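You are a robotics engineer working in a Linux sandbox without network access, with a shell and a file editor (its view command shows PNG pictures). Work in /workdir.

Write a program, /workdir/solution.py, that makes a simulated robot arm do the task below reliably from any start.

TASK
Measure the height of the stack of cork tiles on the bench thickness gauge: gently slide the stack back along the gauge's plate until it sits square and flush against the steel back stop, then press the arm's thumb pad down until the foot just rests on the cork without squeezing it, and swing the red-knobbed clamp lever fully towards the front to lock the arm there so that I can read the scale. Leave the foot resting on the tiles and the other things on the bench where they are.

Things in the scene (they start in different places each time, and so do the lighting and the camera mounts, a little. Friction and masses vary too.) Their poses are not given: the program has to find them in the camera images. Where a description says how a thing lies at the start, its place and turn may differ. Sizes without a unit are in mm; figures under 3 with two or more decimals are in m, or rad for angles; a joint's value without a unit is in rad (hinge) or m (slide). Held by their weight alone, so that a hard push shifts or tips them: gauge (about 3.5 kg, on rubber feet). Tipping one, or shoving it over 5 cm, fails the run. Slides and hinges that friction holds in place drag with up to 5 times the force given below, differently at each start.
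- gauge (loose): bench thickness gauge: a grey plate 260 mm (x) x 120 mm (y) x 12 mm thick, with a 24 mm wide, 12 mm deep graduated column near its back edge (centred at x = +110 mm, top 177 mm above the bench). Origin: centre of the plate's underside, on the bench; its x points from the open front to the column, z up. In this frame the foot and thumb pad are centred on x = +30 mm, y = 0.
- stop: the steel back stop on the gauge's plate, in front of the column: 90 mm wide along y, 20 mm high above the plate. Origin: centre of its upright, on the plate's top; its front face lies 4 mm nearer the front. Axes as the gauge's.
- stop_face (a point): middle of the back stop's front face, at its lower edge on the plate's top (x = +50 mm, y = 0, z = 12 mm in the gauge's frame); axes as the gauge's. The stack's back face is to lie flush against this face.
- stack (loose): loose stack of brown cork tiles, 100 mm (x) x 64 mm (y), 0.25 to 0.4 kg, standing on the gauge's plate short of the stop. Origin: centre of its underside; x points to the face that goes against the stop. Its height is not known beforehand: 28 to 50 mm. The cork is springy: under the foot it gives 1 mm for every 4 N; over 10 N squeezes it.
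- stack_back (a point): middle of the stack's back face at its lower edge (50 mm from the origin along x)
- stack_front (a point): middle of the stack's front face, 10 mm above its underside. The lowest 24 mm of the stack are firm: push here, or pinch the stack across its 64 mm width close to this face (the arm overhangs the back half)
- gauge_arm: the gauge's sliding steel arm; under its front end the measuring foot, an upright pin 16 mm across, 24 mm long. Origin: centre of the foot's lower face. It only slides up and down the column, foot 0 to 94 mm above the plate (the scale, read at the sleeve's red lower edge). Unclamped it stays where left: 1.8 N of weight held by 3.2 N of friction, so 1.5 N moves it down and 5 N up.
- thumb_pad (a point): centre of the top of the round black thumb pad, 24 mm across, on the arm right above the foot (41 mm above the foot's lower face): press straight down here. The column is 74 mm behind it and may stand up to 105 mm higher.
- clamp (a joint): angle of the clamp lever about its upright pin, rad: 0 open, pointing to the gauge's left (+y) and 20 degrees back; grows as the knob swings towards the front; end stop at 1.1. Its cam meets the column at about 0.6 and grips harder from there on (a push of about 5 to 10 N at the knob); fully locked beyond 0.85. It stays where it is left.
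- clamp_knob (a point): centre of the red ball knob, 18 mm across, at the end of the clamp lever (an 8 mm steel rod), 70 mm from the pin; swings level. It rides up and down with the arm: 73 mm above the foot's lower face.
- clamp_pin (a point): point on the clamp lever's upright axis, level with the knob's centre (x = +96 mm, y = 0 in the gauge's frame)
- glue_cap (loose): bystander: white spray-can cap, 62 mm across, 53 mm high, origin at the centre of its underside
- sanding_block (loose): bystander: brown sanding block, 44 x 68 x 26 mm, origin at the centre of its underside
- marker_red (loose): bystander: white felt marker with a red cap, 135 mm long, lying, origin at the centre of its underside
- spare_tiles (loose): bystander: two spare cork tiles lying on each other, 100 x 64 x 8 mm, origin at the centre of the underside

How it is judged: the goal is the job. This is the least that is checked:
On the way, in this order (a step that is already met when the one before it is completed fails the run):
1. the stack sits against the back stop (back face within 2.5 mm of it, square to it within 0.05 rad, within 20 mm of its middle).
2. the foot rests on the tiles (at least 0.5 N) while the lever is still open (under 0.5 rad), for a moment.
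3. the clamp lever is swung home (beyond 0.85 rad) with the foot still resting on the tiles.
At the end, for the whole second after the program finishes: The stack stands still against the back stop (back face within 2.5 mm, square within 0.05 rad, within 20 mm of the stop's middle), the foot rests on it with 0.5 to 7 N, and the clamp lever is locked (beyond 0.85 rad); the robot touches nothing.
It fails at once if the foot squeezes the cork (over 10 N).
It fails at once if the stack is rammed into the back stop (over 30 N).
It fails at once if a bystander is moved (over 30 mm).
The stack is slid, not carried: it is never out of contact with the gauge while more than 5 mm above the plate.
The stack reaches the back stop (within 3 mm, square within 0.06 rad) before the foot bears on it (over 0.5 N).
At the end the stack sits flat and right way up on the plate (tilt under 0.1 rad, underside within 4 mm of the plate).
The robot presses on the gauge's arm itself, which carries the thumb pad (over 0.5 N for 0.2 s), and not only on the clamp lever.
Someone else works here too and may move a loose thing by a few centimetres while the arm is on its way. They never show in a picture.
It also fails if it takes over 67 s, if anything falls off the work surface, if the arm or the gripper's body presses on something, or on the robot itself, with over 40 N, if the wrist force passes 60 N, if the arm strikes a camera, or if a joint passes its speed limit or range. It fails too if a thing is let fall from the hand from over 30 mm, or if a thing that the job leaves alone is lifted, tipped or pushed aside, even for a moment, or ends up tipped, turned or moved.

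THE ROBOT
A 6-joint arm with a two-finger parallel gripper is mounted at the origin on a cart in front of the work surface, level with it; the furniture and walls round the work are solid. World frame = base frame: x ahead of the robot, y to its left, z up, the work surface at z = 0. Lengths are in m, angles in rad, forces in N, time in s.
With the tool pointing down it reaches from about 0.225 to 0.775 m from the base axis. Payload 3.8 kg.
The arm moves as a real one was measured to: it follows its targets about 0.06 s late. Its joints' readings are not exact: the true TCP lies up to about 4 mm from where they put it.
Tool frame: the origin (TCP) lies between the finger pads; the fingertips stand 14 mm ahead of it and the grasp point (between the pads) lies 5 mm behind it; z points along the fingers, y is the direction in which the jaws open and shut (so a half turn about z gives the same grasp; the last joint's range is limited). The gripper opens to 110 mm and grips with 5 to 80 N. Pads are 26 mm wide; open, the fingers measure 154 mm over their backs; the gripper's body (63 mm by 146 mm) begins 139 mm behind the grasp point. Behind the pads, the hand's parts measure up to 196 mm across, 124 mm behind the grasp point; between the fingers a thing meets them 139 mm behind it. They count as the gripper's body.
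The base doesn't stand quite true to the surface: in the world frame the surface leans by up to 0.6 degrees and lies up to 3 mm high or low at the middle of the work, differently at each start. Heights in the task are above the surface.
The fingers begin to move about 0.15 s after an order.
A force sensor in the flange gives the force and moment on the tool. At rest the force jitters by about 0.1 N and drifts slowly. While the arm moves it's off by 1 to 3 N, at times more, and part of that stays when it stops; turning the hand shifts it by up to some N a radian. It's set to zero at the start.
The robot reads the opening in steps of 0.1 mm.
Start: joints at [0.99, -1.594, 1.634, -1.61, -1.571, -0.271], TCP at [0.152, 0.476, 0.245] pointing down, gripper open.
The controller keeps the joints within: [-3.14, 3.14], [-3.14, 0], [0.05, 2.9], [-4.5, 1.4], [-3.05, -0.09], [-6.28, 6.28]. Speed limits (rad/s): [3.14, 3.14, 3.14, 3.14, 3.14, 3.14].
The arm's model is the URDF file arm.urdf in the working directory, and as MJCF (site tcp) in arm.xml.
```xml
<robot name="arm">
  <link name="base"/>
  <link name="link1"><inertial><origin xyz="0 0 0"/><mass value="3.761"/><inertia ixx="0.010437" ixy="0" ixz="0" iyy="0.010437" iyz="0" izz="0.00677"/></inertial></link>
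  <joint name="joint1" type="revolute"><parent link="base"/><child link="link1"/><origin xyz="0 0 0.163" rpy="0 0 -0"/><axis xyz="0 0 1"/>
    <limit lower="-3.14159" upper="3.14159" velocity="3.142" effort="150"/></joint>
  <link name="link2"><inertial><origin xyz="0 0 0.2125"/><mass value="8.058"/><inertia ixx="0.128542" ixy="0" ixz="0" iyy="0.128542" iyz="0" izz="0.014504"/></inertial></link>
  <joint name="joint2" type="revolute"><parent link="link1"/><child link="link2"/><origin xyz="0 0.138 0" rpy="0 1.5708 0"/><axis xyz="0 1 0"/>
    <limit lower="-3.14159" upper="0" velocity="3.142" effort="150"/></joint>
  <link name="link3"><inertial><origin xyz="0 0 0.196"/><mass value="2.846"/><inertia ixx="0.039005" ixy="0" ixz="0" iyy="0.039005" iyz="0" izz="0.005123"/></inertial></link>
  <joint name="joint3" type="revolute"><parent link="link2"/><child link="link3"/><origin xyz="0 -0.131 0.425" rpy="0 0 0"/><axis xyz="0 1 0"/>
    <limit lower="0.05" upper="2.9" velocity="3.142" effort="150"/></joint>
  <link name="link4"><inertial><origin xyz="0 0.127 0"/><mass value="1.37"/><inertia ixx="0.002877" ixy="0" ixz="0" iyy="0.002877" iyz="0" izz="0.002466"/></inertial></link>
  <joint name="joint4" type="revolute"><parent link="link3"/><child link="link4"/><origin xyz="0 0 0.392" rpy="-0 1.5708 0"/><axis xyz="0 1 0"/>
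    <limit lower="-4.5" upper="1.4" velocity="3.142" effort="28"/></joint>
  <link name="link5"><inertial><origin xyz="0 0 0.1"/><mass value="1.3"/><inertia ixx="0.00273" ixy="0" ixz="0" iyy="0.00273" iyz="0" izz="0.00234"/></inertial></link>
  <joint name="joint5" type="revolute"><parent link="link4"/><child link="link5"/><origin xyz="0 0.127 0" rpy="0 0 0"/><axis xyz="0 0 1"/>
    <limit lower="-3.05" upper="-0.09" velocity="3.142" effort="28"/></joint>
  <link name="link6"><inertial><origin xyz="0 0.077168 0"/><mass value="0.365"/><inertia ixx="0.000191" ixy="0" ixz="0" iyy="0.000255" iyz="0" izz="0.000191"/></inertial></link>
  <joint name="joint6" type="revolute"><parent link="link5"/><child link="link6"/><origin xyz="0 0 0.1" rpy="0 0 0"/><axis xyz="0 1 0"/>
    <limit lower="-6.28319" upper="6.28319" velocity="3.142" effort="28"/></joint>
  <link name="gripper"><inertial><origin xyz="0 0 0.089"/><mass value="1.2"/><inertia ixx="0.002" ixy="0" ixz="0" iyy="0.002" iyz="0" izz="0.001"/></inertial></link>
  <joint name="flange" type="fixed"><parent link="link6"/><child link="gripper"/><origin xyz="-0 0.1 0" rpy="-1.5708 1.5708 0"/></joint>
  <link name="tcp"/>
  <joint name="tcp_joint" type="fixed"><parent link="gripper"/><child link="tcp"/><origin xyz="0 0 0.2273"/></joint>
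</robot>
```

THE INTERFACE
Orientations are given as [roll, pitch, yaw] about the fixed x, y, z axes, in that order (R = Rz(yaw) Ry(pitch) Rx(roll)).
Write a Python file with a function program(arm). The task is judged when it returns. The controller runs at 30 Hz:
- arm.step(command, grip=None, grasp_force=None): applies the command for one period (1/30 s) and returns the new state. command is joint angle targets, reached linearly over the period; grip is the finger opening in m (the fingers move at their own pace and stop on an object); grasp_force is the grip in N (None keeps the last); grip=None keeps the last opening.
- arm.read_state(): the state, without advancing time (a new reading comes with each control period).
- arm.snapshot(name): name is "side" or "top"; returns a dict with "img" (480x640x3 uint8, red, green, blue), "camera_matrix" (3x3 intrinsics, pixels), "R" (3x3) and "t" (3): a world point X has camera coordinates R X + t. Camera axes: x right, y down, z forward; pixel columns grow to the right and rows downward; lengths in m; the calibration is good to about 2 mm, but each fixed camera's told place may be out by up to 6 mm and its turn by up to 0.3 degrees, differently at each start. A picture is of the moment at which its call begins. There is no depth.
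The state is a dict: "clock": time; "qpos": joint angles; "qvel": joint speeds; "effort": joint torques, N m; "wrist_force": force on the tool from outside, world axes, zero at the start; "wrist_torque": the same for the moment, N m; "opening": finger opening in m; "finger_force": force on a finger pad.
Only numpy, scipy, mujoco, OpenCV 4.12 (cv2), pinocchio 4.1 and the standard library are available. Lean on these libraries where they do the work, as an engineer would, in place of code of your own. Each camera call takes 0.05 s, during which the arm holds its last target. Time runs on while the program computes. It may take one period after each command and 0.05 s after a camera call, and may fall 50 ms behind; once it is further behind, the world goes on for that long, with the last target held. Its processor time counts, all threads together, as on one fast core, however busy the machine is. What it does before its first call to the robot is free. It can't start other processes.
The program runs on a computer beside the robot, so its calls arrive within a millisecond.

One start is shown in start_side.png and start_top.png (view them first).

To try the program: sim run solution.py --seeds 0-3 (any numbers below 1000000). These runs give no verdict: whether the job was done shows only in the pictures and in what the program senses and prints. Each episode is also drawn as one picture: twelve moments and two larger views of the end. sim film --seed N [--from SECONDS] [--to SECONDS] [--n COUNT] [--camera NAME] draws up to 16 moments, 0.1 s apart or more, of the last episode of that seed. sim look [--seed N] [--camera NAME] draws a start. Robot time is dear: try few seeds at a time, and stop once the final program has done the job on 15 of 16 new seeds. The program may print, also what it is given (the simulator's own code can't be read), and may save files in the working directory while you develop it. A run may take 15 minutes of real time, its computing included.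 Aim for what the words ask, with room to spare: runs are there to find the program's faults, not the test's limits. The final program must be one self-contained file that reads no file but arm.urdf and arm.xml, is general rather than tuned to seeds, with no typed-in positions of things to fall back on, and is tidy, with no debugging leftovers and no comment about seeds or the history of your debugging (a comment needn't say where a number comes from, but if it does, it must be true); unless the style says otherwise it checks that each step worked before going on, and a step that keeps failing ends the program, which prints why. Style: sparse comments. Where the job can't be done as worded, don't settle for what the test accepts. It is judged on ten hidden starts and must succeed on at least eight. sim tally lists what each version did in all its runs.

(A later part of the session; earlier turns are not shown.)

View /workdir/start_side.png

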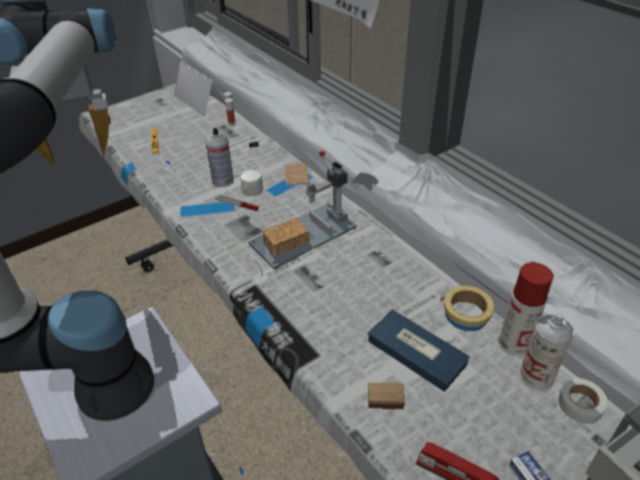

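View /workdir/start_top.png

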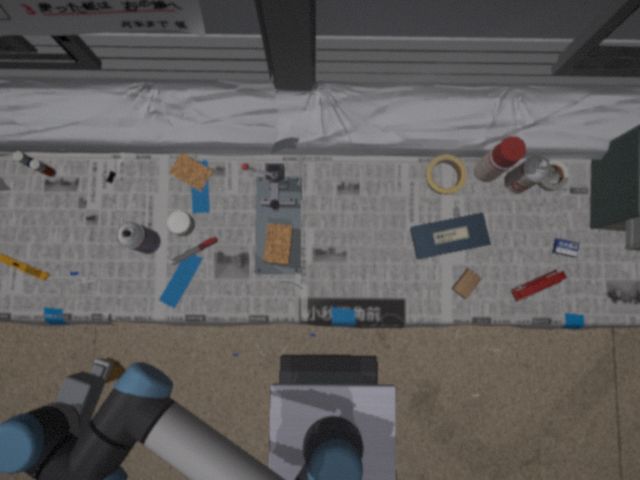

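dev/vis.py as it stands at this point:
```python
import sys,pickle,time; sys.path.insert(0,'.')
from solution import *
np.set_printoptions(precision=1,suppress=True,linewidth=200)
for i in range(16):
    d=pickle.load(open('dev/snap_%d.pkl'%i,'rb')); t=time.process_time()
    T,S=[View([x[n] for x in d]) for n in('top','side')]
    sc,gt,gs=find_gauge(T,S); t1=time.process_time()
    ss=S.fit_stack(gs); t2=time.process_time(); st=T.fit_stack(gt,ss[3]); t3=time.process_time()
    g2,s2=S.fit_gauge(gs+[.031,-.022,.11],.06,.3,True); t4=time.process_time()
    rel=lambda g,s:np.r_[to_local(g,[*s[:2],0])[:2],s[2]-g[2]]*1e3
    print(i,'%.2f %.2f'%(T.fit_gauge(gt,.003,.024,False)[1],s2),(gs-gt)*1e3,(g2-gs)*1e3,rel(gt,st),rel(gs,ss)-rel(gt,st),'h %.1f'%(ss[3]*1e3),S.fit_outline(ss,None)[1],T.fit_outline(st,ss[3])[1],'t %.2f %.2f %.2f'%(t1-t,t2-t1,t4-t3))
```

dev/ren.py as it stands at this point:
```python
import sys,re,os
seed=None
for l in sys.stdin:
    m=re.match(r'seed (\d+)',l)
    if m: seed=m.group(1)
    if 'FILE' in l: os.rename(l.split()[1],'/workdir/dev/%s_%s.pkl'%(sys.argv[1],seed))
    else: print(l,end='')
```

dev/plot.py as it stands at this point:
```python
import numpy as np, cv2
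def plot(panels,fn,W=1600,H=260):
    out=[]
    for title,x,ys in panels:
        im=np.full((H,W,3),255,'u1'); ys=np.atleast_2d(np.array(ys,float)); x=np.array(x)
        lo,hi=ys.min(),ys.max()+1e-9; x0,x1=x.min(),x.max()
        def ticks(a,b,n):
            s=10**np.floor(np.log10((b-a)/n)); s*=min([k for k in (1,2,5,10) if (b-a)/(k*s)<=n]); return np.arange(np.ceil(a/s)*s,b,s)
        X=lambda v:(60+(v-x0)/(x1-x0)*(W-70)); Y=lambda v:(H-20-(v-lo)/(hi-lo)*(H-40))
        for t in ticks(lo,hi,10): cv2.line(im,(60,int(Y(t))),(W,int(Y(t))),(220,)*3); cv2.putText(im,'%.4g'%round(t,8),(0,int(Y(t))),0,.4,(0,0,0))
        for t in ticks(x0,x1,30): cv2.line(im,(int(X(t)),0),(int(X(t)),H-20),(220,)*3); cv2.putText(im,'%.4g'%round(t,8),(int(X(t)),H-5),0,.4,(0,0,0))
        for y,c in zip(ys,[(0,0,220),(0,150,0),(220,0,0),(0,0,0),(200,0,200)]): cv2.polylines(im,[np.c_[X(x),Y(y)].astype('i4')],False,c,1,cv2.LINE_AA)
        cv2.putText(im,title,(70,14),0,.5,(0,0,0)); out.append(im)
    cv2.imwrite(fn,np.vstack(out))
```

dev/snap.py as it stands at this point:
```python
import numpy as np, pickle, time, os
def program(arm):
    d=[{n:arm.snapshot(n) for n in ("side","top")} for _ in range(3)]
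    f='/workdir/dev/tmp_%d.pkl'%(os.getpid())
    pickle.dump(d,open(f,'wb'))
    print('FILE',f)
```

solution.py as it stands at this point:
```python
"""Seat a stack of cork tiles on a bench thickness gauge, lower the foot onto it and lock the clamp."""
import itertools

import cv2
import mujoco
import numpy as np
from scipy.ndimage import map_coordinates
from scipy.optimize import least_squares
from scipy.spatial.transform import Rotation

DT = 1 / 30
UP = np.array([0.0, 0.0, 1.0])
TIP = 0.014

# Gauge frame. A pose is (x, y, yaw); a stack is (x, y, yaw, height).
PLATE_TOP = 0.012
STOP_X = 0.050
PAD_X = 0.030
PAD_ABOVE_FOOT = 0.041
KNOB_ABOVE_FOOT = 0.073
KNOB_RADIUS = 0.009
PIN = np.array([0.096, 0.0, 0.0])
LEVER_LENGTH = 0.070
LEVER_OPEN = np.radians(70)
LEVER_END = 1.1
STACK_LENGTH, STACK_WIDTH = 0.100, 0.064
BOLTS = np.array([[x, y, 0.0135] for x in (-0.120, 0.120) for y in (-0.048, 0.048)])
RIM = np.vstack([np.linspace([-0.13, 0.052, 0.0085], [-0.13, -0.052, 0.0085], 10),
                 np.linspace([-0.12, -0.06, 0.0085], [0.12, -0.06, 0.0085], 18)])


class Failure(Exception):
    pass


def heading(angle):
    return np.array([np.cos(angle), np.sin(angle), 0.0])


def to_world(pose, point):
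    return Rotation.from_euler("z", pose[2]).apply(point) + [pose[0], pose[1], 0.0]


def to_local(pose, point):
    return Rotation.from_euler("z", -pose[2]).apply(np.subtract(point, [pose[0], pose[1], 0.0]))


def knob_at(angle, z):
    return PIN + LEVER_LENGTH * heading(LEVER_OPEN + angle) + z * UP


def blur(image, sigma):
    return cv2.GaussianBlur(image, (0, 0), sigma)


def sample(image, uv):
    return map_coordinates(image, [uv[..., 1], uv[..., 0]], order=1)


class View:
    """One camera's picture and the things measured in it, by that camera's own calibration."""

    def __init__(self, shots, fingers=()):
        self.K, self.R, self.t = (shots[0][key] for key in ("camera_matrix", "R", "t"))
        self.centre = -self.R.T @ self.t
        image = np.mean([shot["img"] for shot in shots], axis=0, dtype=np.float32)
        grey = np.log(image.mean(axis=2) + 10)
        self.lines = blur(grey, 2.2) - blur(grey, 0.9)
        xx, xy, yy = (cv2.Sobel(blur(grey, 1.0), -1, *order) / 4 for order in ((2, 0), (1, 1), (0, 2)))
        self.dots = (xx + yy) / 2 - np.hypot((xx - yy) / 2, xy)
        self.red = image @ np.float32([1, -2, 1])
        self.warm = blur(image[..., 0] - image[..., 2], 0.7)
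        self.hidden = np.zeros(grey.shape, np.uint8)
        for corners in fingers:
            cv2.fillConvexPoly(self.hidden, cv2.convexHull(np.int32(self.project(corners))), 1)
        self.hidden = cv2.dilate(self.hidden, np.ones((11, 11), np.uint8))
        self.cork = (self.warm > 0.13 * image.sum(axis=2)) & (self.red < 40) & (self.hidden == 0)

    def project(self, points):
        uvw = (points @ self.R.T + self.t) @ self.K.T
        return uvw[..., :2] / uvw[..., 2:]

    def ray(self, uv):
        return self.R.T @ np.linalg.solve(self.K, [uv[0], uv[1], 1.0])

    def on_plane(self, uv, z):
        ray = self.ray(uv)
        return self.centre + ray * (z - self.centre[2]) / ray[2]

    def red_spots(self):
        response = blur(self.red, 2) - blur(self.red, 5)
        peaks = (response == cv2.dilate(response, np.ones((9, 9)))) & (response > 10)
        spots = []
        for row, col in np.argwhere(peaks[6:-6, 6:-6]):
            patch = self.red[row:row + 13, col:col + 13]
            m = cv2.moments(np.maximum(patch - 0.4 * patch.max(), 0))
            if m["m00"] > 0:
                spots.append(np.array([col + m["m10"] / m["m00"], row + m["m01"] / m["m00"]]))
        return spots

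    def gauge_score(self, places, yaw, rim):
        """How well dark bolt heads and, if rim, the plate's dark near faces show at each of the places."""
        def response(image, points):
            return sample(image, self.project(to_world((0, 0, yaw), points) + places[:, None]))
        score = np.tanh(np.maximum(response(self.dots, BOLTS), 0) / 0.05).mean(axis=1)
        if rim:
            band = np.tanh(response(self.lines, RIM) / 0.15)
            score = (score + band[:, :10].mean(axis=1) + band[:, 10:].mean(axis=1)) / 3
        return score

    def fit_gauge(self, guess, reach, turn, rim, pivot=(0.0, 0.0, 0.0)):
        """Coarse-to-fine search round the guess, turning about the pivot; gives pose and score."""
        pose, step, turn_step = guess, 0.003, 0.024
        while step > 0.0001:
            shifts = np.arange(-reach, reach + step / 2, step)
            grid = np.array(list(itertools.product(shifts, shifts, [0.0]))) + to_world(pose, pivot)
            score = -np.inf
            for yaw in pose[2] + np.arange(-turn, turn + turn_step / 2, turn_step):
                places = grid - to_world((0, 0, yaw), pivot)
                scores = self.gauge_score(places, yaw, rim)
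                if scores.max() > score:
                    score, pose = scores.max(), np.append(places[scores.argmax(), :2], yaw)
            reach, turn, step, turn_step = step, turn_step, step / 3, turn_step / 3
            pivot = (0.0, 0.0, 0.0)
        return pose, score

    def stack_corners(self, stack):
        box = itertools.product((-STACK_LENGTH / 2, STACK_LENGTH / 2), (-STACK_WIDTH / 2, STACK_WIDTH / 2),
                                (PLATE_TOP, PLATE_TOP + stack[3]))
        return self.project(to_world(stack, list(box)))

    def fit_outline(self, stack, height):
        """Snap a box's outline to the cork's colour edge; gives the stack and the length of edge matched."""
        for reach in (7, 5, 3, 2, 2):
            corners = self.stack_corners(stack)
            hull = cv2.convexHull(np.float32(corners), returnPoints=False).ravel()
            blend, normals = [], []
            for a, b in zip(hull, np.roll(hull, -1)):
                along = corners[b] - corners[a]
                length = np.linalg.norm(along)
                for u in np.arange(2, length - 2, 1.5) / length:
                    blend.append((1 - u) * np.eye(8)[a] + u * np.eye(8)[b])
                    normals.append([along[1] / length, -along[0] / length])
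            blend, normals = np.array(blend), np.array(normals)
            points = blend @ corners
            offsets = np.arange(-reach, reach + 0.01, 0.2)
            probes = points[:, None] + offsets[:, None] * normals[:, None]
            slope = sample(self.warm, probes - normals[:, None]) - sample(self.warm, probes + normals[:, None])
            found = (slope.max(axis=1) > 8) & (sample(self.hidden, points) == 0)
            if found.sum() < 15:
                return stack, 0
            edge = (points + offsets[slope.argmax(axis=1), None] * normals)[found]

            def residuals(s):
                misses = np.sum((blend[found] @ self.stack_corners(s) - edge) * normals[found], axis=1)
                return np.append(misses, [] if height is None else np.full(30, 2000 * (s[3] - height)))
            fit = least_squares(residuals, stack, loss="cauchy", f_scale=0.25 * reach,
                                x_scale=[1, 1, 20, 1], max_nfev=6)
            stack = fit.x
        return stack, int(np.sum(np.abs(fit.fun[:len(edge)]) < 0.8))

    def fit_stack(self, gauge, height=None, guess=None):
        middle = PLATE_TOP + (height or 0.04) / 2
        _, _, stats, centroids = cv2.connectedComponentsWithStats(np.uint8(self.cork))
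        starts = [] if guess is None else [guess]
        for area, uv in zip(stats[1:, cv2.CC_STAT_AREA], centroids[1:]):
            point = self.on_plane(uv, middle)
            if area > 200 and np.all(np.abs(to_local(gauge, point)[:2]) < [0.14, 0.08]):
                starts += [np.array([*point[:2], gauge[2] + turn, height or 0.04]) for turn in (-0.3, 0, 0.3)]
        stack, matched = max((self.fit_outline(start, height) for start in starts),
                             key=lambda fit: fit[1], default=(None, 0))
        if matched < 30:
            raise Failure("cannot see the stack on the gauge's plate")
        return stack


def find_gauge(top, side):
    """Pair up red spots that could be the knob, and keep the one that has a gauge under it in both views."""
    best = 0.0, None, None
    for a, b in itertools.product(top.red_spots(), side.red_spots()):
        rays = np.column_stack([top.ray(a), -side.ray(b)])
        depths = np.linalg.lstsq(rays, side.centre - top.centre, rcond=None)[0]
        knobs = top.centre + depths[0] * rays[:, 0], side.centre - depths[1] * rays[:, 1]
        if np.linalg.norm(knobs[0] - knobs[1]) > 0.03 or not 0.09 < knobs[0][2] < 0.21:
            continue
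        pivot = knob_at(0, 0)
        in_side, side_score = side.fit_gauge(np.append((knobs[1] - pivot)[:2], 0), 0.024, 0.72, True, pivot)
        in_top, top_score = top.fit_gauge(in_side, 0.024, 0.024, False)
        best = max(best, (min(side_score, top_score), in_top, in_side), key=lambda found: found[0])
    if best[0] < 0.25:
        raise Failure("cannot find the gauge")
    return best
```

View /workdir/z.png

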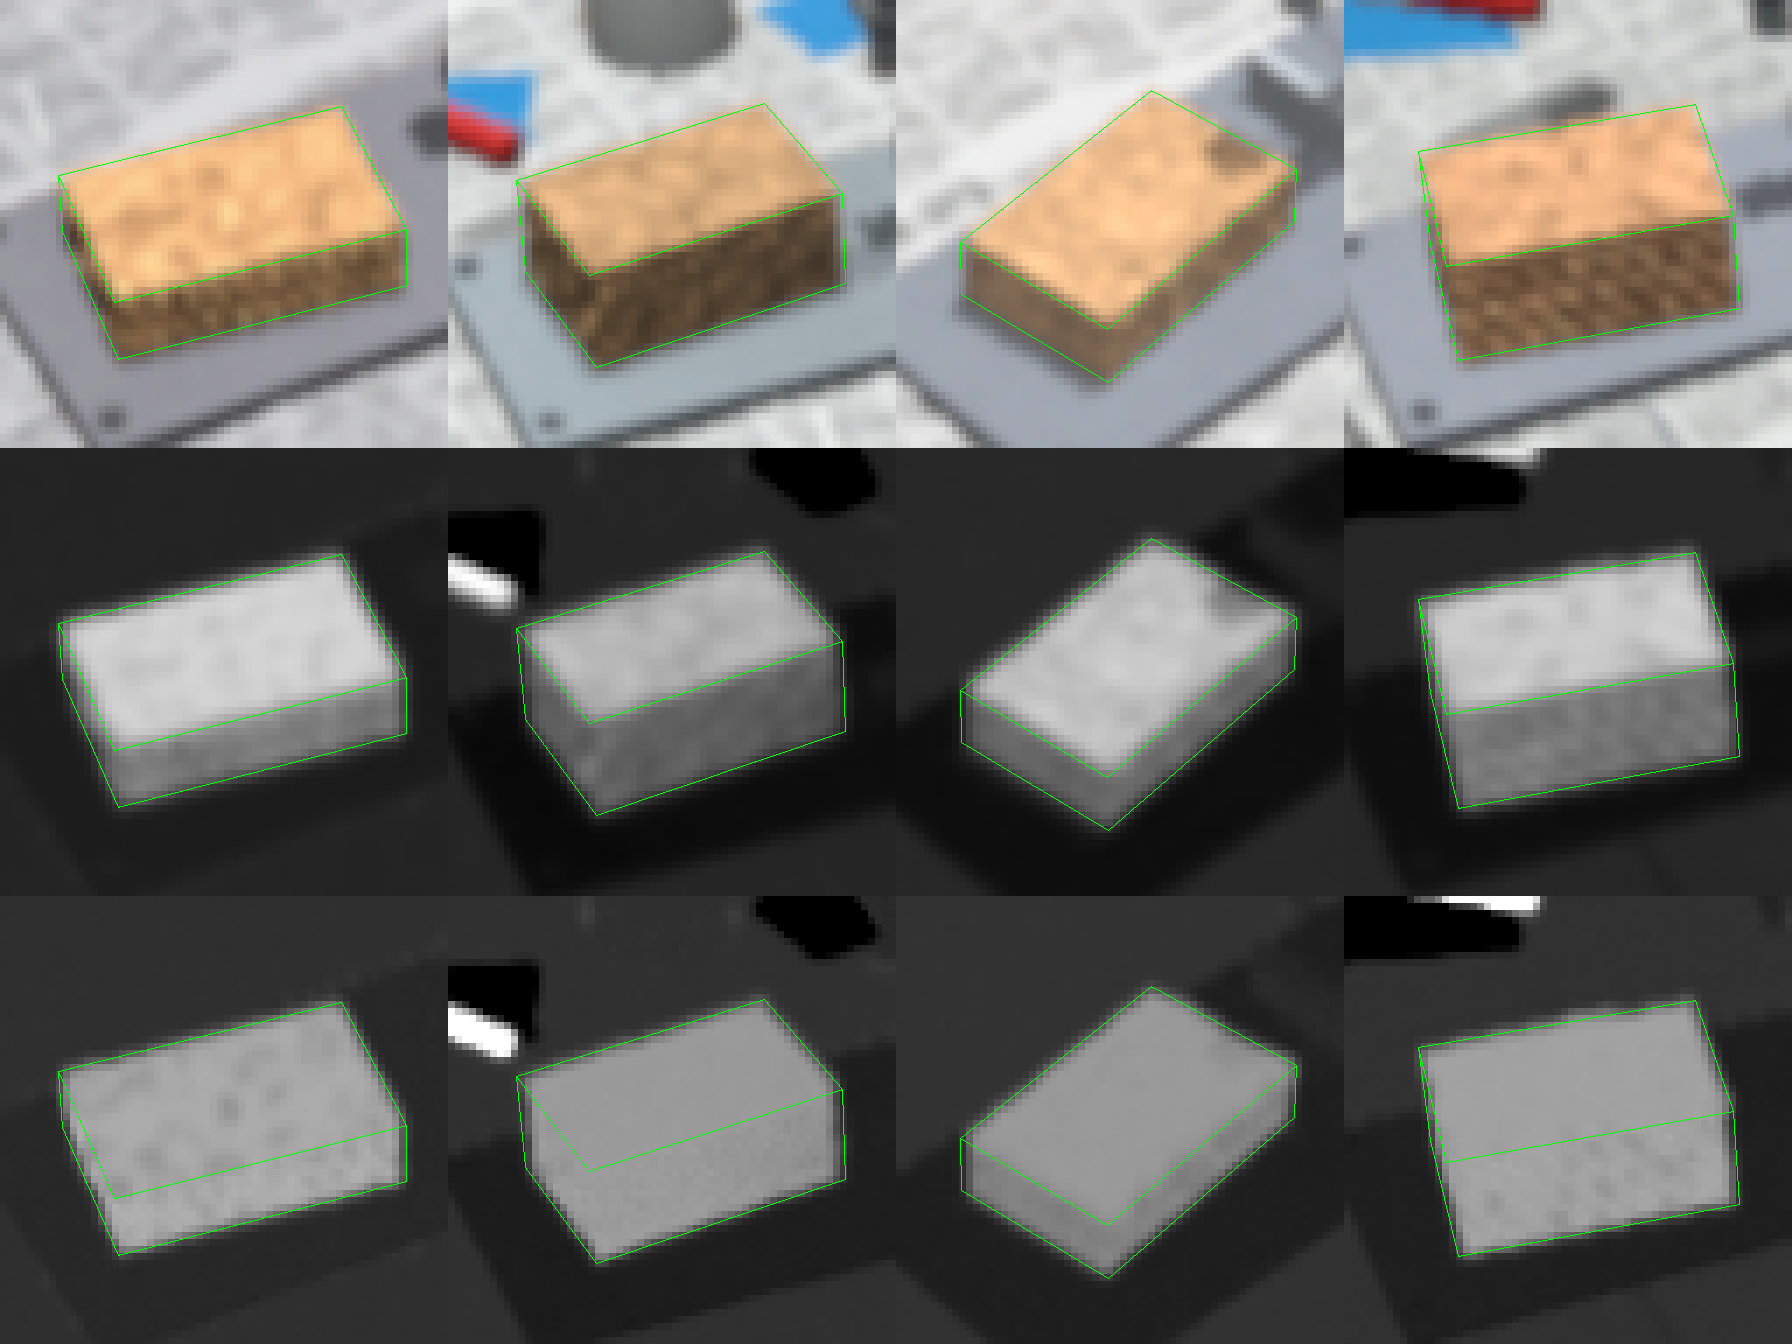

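```bash
cd /workdir; sed -i 's/edge = (points + offsets\[slope.argmax(axis=1), None\] \* normals)\[found\]/edge = (points + (offsets[slope.argmax(axis=1), None] + EDGE_INSET) * normals)[found]/; s/^STACK_LENGTH, STACK_WIDTH.*/&\nEDGE_INSET = 0.4  # px by which the cork'"'"'s colour edge lies inside its true outline/' solution.py; OMP_NUM_THREADS=1 python3 dev/vis.py
python3 - <<'E'
import sys,pickle; sys.path.insert(0,'.')
from solution import *
d=pickle.load(open('dev/snap_13.pkl','rb'))
T,S=[View([x[n] for x in d]) for n in('top','side')]
ims=[]
for v,n in((T,'top'),(S,'side')):
    im=cv2.resize(d[0][n]['img'][40:280,240:520,::-1],None,fx=3.4,fy=3.4,interpolation=cv2.INTER_CUBIC); im=cv2.convertScaleAbs(im,alpha=1.3)
    for (x,z),c in (((.72,0),(0,0,255)),((.76,0),(0,160,0)),((.76,.06),(255,0,0)),((.9,.06),(0,255,255))):
        p=np.int32((v.project(np.array([[x,-.3,z],[x,.4,z]]))-[240,40])*3.4); cv2.line(im,tuple(p[0].tolist()),tuple(p[1].tolist()),c)
    ims.append(im)
cv2.imwrite('z.png',np.hstack(ims))
E
```

View /workdir/z.png

```text
0 0.67 0.65 [-8.3  0.7  7.1] [0.  0.  0.2] [-37.2   7.7  72.9] [-0.5  1.4 -8.3] h 38.9 82 76 t 0.34 0.05 0.10
1 0.61 0.58 [  5.9 -13.3  -1.8] [ 0.1 -0.1 -2.4] [ -60.3    9.  -183.6] [-0.8 -0.1 -3.7] h 39.2 80 77 t 0.46 0.04 0.10
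2 0.79 0.60 [-0.6  5.8  6.2] [0.  0.  0.2] [-48.   -9.1  -5.8] [-0.4  1.3 -6.8] h 34.6 83 75 t 0.39 0.04 0.11
3 0.82 0.79 [-0.6 -1.6  3.6] [0.  0.  0.2] [ -53.5   -2.1 -104.8] [1.1 1.9 4.4] h 41.4 84 76 t 0.29 0.05 0.11
4 0.83 0.58 [ 2.4 -2.6 -2.7] [ 0.  -0.1 -0.7] [-61.   14.3  15.5] [ 0.3  1.5 -5.1] h 46.8 76 78 t 0.34 0.05 0.11
5 0.67 0.66 [0.1 1.9 7.1] [ 0.   0.  -0.7] [ -54.5   -2.4 -133.3] [  0.4   2.5 -10.1] h 28.4 78 76 t 0.38 0.05 0.11
6 0.78 0.72 [ 6.6  8.6 -9.8] [0.  0.  0.2] [-33.7   3.  -62.6] [0.2 1.6 7.5] h 41.8 84 75 t 0.28 0.05 0.09
7 0.82 0.62 [-5.1  4.1 -0.9] [0.  0.  0.2] [-49.5   8.4  89.1] [1.2 2.7 1.4] h 44.5 75 74 t 0.14 0.04 0.10
8 0.84 0.69 [ 1.6 -7.8 -1.8] [0.1 0.1 0.2] [-36.2  -2.2 -42. ] [-0.3  0.8  5.5] h 29.8 76 76 t 0.37 0.04 0.10
9 0.77 0.71 [-14.1   2.7   2.7] [0.  0.  0.2] [-39.9   8.8 125.6] [ 0.1 -0.3 -0.5] h 27.3 73 75 t 0.47 0.04 0.10
10 0.67 0.44 [-0.6  6.3 -4.4] [0.1 0.  0.2] [ -66.1   -9.  -116.1] [ 0.3  1.9 -5. ] h 37.3 86 75 t 0.24 0.05 0.10
11 0.77 0.50 [11.2  4.3  7.1] [0.  0.  0.2] [-37.9 -10.1  97.2] [-0.9  0.7 -8.8] h 48.2 89 78 t 0.33 0.05 0.10
12 0.81 0.60 [-7.  -2.8  8.9] [0.  0.  0.2] [ -48.2   -5.2 -108.5] [ -0.4   2.5 -10.1] h 46.2 80 78 t 0.42 0.05 0.09
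13 0.70 0.70 [-8.4 -2.4  1.8] [0.  0.  0.2] [ -53.7    9.1 -148.3] [  0.5   1.7 -13.1] h 46.9 84 75 t 0.51 0.05 0.10
14 0.86 0.66 [-1.1 -9.   6.2] [0.  0.  0.2] [-41.9  -8.7 127.8] [-0.7  0.3 -1.5] h 37.4 83 78 t 0.38 0.05 0.09
15 0.64 0.54 [ -2.4  -8.2 -19.6] [0.  0.  0.2] [-41.7  -6.7 -50.3] [-1.7  0.6  6. ] h 36.4 81 78 t 0.48 0.05 0.10
```

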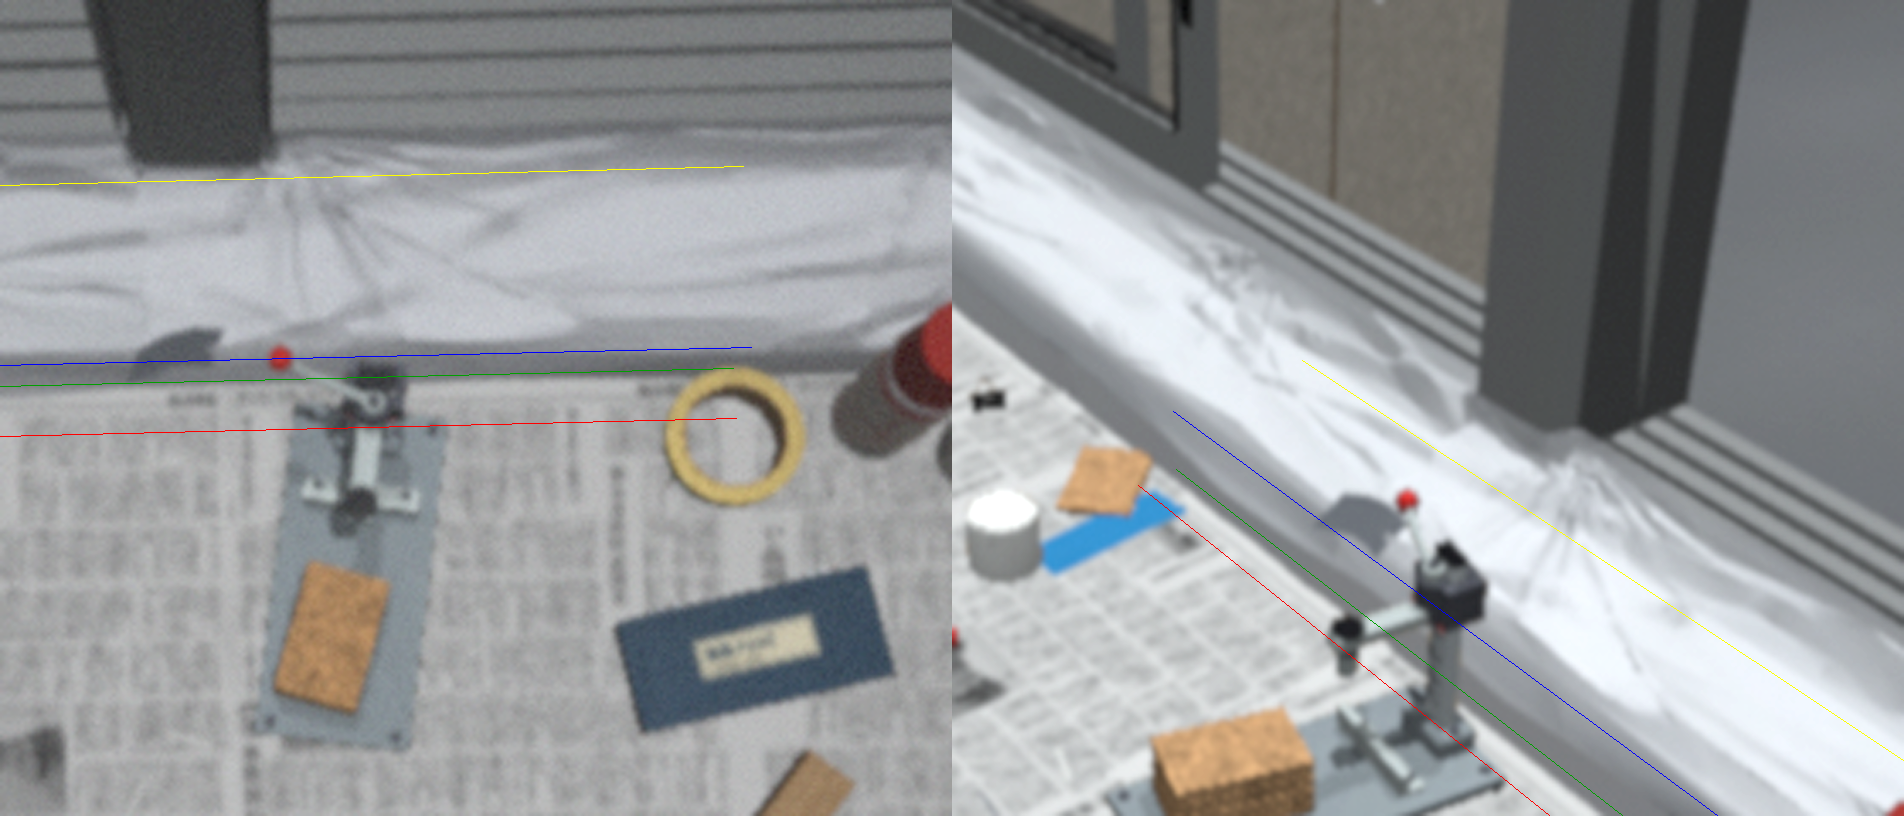

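```bash
cd /workdir; python3 - <<'E'
s=open('solution.py').read()
s=s[:s.index('def find_gauge')]
s=s.replace('''        return stack


''','''        return stack

    def fit_knob(self, gauge, angles, feet):
        """The lever angle and foot height, among those given, that put the knob on a red spot."""
        options = np.array(list(itertools.product(angles, feet)))
        knobs = [knob_at(angle, PLATE_TOP + foot + KNOB_ABOVE_FOOT) for angle, foot in options]
        spots = np.reshape(self.red_spots(), (-1, 1, 2))
        misses = np.linalg.norm(self.project(to_world(gauge, knobs)) - spots, axis=2).min(axis=0, initial=np.inf)
        if misses.min() > 3:
            raise Failure("cannot see the clamp's knob")
        return options[misses.argmin()]


''')
s+='''class Hand:
    """Moves the fingertips, pointing down, and reads the wrist force against a fresh zero."""

    def __init__(self, arm):
        self.arm = arm
        self.model = mujoco.MjModel.from_xml_path("arm.xml")
        self.data = mujoco.MjData(self.model)
        self.state = arm.read_state()
        self.q = np.array(self.state["qpos"])
        self.tip, rotation = self.forward(self.q)
        self.yaw = np.arctan2(rotation[1, 0], rotation[0, 0])
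        self.home = self.tip, self.yaw
        self.readings = []
        self.zero = np.zeros(3)

    def forward(self, q):
        self.data.qpos[:] = q
        mujoco.mj_kinematics(self.model, self.data)
        rotation = self.data.site("tcp").xmat.reshape(3, 3).copy()
        return self.data.site("tcp").xpos + TIP * rotation[:, 2], rotation

    def solve(self, tip, yaw):
        goal = Rotation.from_euler("xyz", [np.pi, 0, yaw]).as_matrix()
        q, jacobian = self.q.copy(), np.zeros((6, 6))
        for _ in range(20):
            point, rotation = self.forward(q)
            error = np.append(tip - point, Rotation.from_matrix(goal @ rotation.T).as_rotvec())
            if np.abs(error).max() < 1e-6 and np.abs(q - self.q).max() < 2.8 * DT:
                return q
            mujoco.mj_comPos(self.model, self.data)
            mujoco.mj_jac(self.model, self.data, jacobian[:3], jacobian[3:], point, self.model.body("gripper").id)
            q += np.linalg.solve(jacobian, error)
        raise Failure("the target is out of reach")

    def step(self, tip, yaw, **fingers):
        self.q = self.solve(tip, yaw)
        self.tip, self.yaw = np.array(tip), yaw
        self.state = self.arm.step(self.q, **fingers)
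        self.readings.append(np.array(self.state["wrist_force"]))

    def hold(self, seconds):
        for _ in range(round(seconds / DT)):
            self.step(self.tip, self.yaw)

    def grip(self, opening, force):
        self.step(self.tip, self.yaw, grip=opening, grasp_force=force)

    def actual(self):
        return self.forward(self.state["qpos"])[0]

    def force(self, count=3):
        return np.mean(self.readings[-count:], axis=0) - self.zero

    def tare(self):
        self.hold(0.35)
        self.zero = np.mean(self.readings[-7:], axis=0)

    def move(self, tip, yaw=None, speed=0.25, until=None):
        """Smooth straight move; stops early and returns True when until() comes true."""
        start, start_yaw = self.tip, self.yaw
        yaw = start_yaw if yaw is None else yaw
        distance, turn = np.linalg.norm(tip - start), abs(yaw - start_yaw)
        seconds = max(distance / speed, np.sqrt(3 * distance), turn / 1.1, np.sqrt(0.8 * turn), 0.2)
        for u in np.linspace(0, 1, round(seconds / DT) + 1)[1:]:
            u = u * u * (3 - 2 * u)
            self.step(start + u * (tip - start), start_yaw + u * (yaw - start_yaw))
            if until and until():
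                self.step(self.actual(), self.yaw)
                return True
        return False

    def rise(self, z):
        if z > self.tip[2]:
            self.move(np.append(self.tip[:2], z))

    def creep(self, direction, distance, speed, until):
        """Steady straight move; stops and returns True when until() comes true."""
        for _ in range(round(distance / speed / DT)):
            self.step(self.tip + direction * speed * DT, self.yaw)
            if until():
                return True
        return False

    def finger_outlines(self):
        half = self.state["opening"] / 2
        wedge = [(x, half + y, z) for x in (-0.014, 0.014) for y, z in ((0, 0), (0.02, 0.04), (0.045, 0.15), (0, 0.15))]
        frame = (*self.tip[:2], self.yaw)
        return [to_world(frame, np.multiply(wedge, [1, side, 1])) + self.tip[2] * UP for side in (-1, 1)]

    def view(self, camera):
        return View([self.arm.snapshot(camera) for _ in range(2)], self.finger_outlines())


class Scene:
    """Where the gauge and the stack are. Both cameras place them; the side one, which the arm does not block, follows them."""

    def __init__(self, hand):
        self.hand = hand
        top, side = hand.view("top"), hand.view("side")
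        in_top, self.seen = self.find_gauge(top, side)
        self.offset = 0.6 * (in_top - self.seen)
        self.seen_stack = side.fit_stack(self.seen)
        self.height = self.seen_stack[3]
        self.lever, self.foot = side.fit_knob(self.seen, [0.0], np.arange(0.02, 0.1, 0.001))

    @staticmethod
    def find_gauge(top, side):
        """Pair up red spots that could be the knob, and keep the one with a gauge under it in both views."""
        best = 0.0, None, None
        for a, b in itertools.product(top.red_spots(), side.red_spots()):
            rays = np.column_stack([top.ray(a), -side.ray(b)])
            depths = np.linalg.lstsq(rays, side.centre - top.centre, rcond=None)[0]
            knobs = top.centre + depths[0] * rays[:, 0], side.centre - depths[1] * rays[:, 1]
            if np.linalg.norm(knobs[0] - knobs[1]) > 0.03 or not 0.09 < knobs[0][2] < 0.21:
                continue
            pivot = knob_at(0, 0)
            in_side, side_score = side.fit_gauge(np.append((knobs[1] - pivot)[:2], 0), 0.024, 0.72, True, pivot)
            in_top, top_score = top.fit_gauge(in_side, 0.024, 0.024, False)
            best = max(best, (min(side_score, top_score), in_top, in_side), key=lambda found: found[0])
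        if best[0] < MIN_GAUGE_SCORE:
            raise Failure("cannot find the gauge")
        return best[1:]

    @property
    def gauge(self):
        return self.seen + self.offset

    @property
    def stack(self):
        """The stack's pose in the gauge's frame."""
        x, y, _ = to_local(self.seen, [*self.seen_stack[:2], 0.0])
        return np.array([x, y, self.seen_stack[2] - self.seen[2]])

    def point(self, local):
        return to_world(self.gauge, local)

    def look(self):
        side = self.hand.view("side")
        pose, score = side.fit_gauge(self.seen, 0.06, 0.288, True)
        if score < MIN_GAUGE_SCORE:
            raise Failure("lost sight of the gauge")
        self.seen = pose
        self.seen_stack = side.fit_stack(pose, self.height, self.seen_stack)
        print('  look %.1f' % self.hand.state['clock'], round(score, 2), (pose * 1e3).round(1), (self.stack * 1e3).round(1), side.fit_outline(self.seen_stack, self.height)[1])  # DBG
        return side

    def seated(self):
        x, y, turn = self.stack
        return abs(STOP_X - STACK_LENGTH / 2 - x) < 0.003 and abs(y) < 0.012 and abs(turn) < 0.035

    def hover(self, target):
        """Go to target() and look again, until it stays put: someone may have moved things on the way."""
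        for _ in range(4):
            tip, yaw = target()
            self.hand.move(tip, yaw)
            self.look()
            new_tip, new_yaw = target()
            if np.linalg.norm(new_tip - tip) < 0.005 and abs(new_yaw - yaw) < 0.05:
                return
        raise Failure("things keep moving")


def seat_stack(hand, scene):
    """Pinch the stack near its front, line it up with the gauge and slide it home."""
    def pinch_pose(z):
        local = to_world(scene.stack, [-PINCH_BEHIND_CENTRE, 0.0, z])
        return scene.point(local), scene.gauge[2] + scene.stack[2] - np.pi

    hand.grip(0.11, 20)
    if np.linalg.norm((pinch_pose(0)[0] - hand.tip)[:2]) > 0.06:
        hand.rise(TRAVEL_Z)
        hand.move(*pinch_pose(TRAVEL_Z))
    scene.hover(lambda: pinch_pose(PLATE_TOP + scene.height + 0.035))
    hand.tare()
    tip, yaw = pinch_pose(PLATE_TOP + 0.010)
    if hand.move(tip, yaw, speed=0.045, until=lambda: hand.force(2)[2] > 5):
        low = hand.tip[2] < PLATE_TOP + 0.018
        hand.rise(hand.tip[2] + (0.003 if low else 0.04))
        if not low:
            raise Failure("a finger came down on something beside the stack")
    hand.grip(STACK_WIDTH + 0.02, 5)
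    hand.tare()
    hand.grip(STACK_WIDTH - 0.01, 15)
    hand.hold(0.8)
    try:
        if abs(hand.state["opening"] - STACK_WIDTH) > 0.005:
            raise Failure("the fingers did not close squarely on the stack")
        slide_home(hand, scene)
    finally:
        held_at = hand.actual()
        hand.grip(0.09, 15)
        hand.hold(0.5)
        hand.rise(PLATE_TOP + scene.height + 0.035)
    scene.look()
    if not scene.seated():
        raise Failure("the stack is not flush with the stop")
    # The jaws were centred on the stack, which ties the camera to the robot across the gauge.
    sideways = to_local(scene.gauge, held_at)[1] - scene.stack[1]
    scene.offset += np.clip(sideways, -0.012, 0.012) * heading(scene.gauge[2] + np.pi / 2)
    print('  sideways', sideways)  # DBG


def slide_home(hand, scene):
    back = heading(scene.gauge[2])
    across = heading(scene.gauge[2] + np.pi / 2)
    x, y, _ = to_world(scene.stack, [-PINCH_BEHIND_CENTRE, 0.0, 0.0])
    travel = STOP_X - STACK_LENGTH / 2 - PINCH_BEHIND_CENTRE - x
    near = hand.tip + max(travel - 0.008, -0.004) * back - y * across
    if hand.move(near, scene.gauge[2] - np.pi, speed=0.025, until=lambda: np.linalg.norm(hand.force(2)[:2]) > 16):
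        raise Failure("the stack caught on something")
    hand.grip(STACK_WIDTH - 0.01, 8)
    hand.creep(back, 0.002, 0.004, lambda: -hand.force() @ back > 14)
    drag = -hand.force(8) @ back
    if not hand.creep(back, 0.022, 0.004, lambda: -hand.force(2) @ back > min(drag + 5, 14)):
        raise Failure("the stack did not meet the stop")
    hand.hold(0.15)
    print('  drag', drag, hand.force())  # DBG


def feel_stack_top(hand, scene):
    """The fingertips' height when they rest on the cork, which takes out the errors of arm, bench and camera."""
    hand.grip(TIP_GAP, 20)
    hand.move(scene.point([-0.025, scene.stack[1], PLATE_TOP + scene.height + 0.030]))
    hand.move(hand.tip - 0.017 * UP)
    hand.tare()
    if not hand.creep(-UP, 0.026, 0.007, lambda: hand.force(2)[2] > 1.8):
        raise Failure("did not feel the top of the stack")
    hand.hold(0.3)
    print('  top', hand.actual()[2], hand.force(5), PLATE_TOP + scene.height, scene.foot)  # DBG
    return hand.actual()[2] + hand.force(5)[2] / CORK_STIFFNESS


def lower_foot(hand, scene, cork_z):
    """Press the thumb pad down until the cork adds a little to the arm's steady drag."""
    contact_z = cork_z + PAD_ABOVE_FOOT
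    above = contact_z + scene.foot - scene.height + 0.014
    hand.rise(above)
    scene.hover(lambda: (scene.point([PAD_X, 0.0, above]), scene.gauge[2] - np.pi))
    if not scene.seated():
        raise Failure("the stack has left the stop")
    hand.tare()
    try:
        if hand.move(np.append(hand.tip[:2], contact_z + 0.005), speed=0.018, until=lambda: hand.force()[2] > 20):
            raise Failure("the gauge's arm is stuck")
        loads = []

        def resting():
            loads.append(hand.force(1)[2])
            return len(loads) > 35 and np.mean(loads[-4:]) - np.median(loads[8:-15]) > 2.0
        if not hand.creep(-UP, 0.0085, 0.0015, resting):
            raise Failure("did not feel the foot meet the cork")
        hand.hold(0.4)
        print('  press', np.median(loads[8:-15]), hand.force(8)[2] - np.median(loads[8:-15]), hand.actual()[2] - contact_z)  # DBG
        return hand.actual()[2]
    finally:
        hand.move(hand.tip + 0.003 * UP, speed=0.01)
        hand.rise(contact_z + 0.065)


def lock_clamp(hand, scene, pad_z):
    """Straddle the knob and sweep it to the end stop with the flat inner face of the rear finger."""
    knob_z = pad_z - PAD_ABOVE_FOOT + KNOB_ABOVE_FOOT
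    slack = KNOB_GAP / 2 - KNOB_RADIUS

    def pose(angle, z=knob_z - TIP):
        tangent = heading(LEVER_OPEN + angle + np.pi / 2)
        return scene.point(knob_at(angle, z) + slack * tangent), scene.gauge[2] + LEVER_OPEN + angle - np.pi

    angle = scene.lever - slack / LEVER_LENGTH
    hand.grip(KNOB_GAP, 40)
    hand.rise(CLEAR_Z)
    hand.move(*pose(angle, CLEAR_Z))
    scene.hover(lambda: pose(angle, knob_z + 0.03))
    hand.tare()
    try:
        if hand.move(*pose(angle), speed=0.035, until=lambda: hand.force(2)[2] > 3):
            raise Failure("a finger came down on the lever")
        hand.tare()
        while angle < LEVER_END + 0.15:
            angle += DT * np.interp(angle, [0.7, 0.95], [0.35, 0.08])
            hand.step(*pose(angle))
            push = -hand.force(2) @ heading(scene.gauge[2] + LEVER_OPEN + angle + np.pi / 2)
            if push > 16:
                break
        print('  lever', angle, push)  # DBG
        hand.move(*pose(angle - 0.15))
    finally:
        hand.rise(CLEAR_Z)


def program(arm):
    hand = Hand(arm)
    try:
        scene = Scene(hand)
        print('  start', scene.seen * 1e3, scene.offset * 1e3, scene.stack * 1e3, scene.height, scene.foot)  # DBG
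        seat_stack(hand, scene)
        pad_z = lower_foot(hand, scene, feel_stack_top(hand, scene))
        lock_clamp(hand, scene, pad_z)
        hand.move(*hand.home, speed=0.3)
        side = scene.look()
        print(side.fit_knob(scene.seen, np.arange(0, 1.3, 0.01), scene.height + np.arange(-0.01, 0.01, 0.0005)))
        top = hand.view("top")
        g = top.fit_gauge(scene.gauge, 0.015, 0.024, False)[0]
        print(top.fit_knob(g, np.arange(0, 1.3, 0.01), [scene.height]))
    except Failure as failure:
        print("Stopped:", failure)
'''
s=s.replace('''

class Failure''','''MIN_GAUGE_SCORE = 0.25

CORK_STIFFNESS = 4000.0
PINCH_BEHIND_CENTRE = 0.030
TIP_GAP = 0.004
KNOB_GAP = 0.050
CLEAR_Z = 0.195
TRAVEL_Z = 0.21


class Failure''',1)
open('solution.py','w').write(s)
E
cat > dev/mk.sh <<'E'
cd /workdir; cat solution.py > dev/logged.py; cat >> dev/logged.py <<'P'

_program = program
def program(arm):
    import pickle, os
    np.set_printoptions(precision=4, suppress=True)
    log, pics = [], []
    class W:
        def read_state(s): return arm.read_state()
        def step(s, q, **k):
            st = arm.step(q, **k); log.append((np.array(q), st)); return st
        def snapshot(s, n):
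            x = arm.snapshot(n); pics.append((n, arm.read_state(), x)); return x
    try: _program(W())
    finally:
        f = '/workdir/dev/tmp_%d.pkl' % os.getpid(); pickle.dump((log, pics), open(f, 'wb')); print('FILE', f)
P
sim run dev/logged.py --seeds $1 | python3 dev/ren.py log
E
cat > dev/pl.py <<'E'
import sys,pickle; sys.path.insert(0,'.'); sys.path.insert(0,'dev')
from solution import *; from plot import plot
class A:
    def read_state(s): return {'qpos':np.zeros(6)}
H=Hand(A())
def load(i):
    log,pics=pickle.load(open('dev/log_%s.pkl'%i,'rb'))
    t=np.array([s['clock'] for q,s in log]); F=np.array([s['wrist_force'] for q,s in log]); fk=[H.forward(s['qpos']) for q,s in log]
    P=np.array([f[0] for f in fk]); R=np.array([f[1] for f in fk]); C=np.array([H.forward(q)[0] for q,s in log]); O=np.array([[s['opening']*1e3,s['finger_force']] for q,s in log])
    return t,F,P,R,C,O,np.array([s['wrist_torque'] for q,s in log])
if __name__=='__main__':
    t,F,P,R,C,O,M=load(sys.argv[1]); k=(t>float(sys.argv[2]))&(t<float(sys.argv[3]))
    plot([('F world',t[k],F[k].T),('F tool',t[k],np.einsum('nij,ni->nj',R,F)[k].T),('tip',t[k],(P[k]-[.5,0,0]).T*1e3),('err',t[k],np.clip((P-C)[k].T*1e3,-1,1)),('open',t[k],O[k].T)],'z.png',W=1900)
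E
bash dev/mk.sh 0; python3 dev/pl.py 0 0 70
```

View /workdir/z.png

```text
seed 0: ran (1.82 s, 0.33 s of it while the program computed)
  peaks (forces smoothed over 0.04 s; joint_speed as a share of its limit): {'wrist_N': 0.02, 'joint_speed': 0.0}
  printed:
    Stopped: cannot see the clamp's knob
1 run
Traceback (most recent call last):
  File "/workdir/dev/pl.py", line 13, in <module>
    plot([('F world',t[k],F[k].T),('F tool',t[k],np.einsum('nij,ni->nj',R,F)[k].T),('tip',t[k],(P[k]-[.5,0,0]).T*1e3),('err',t[k],np.clip((P-C)[k].T*1e3,-1,1)),('open',t[k],O[k].T)],'z.png',W=1900)
                                                 ~~~~~~~~~^^^^^^^^^^^^^^^^^^
ValueError: einstein sum subscripts string contains too many subscripts for operand 0
```

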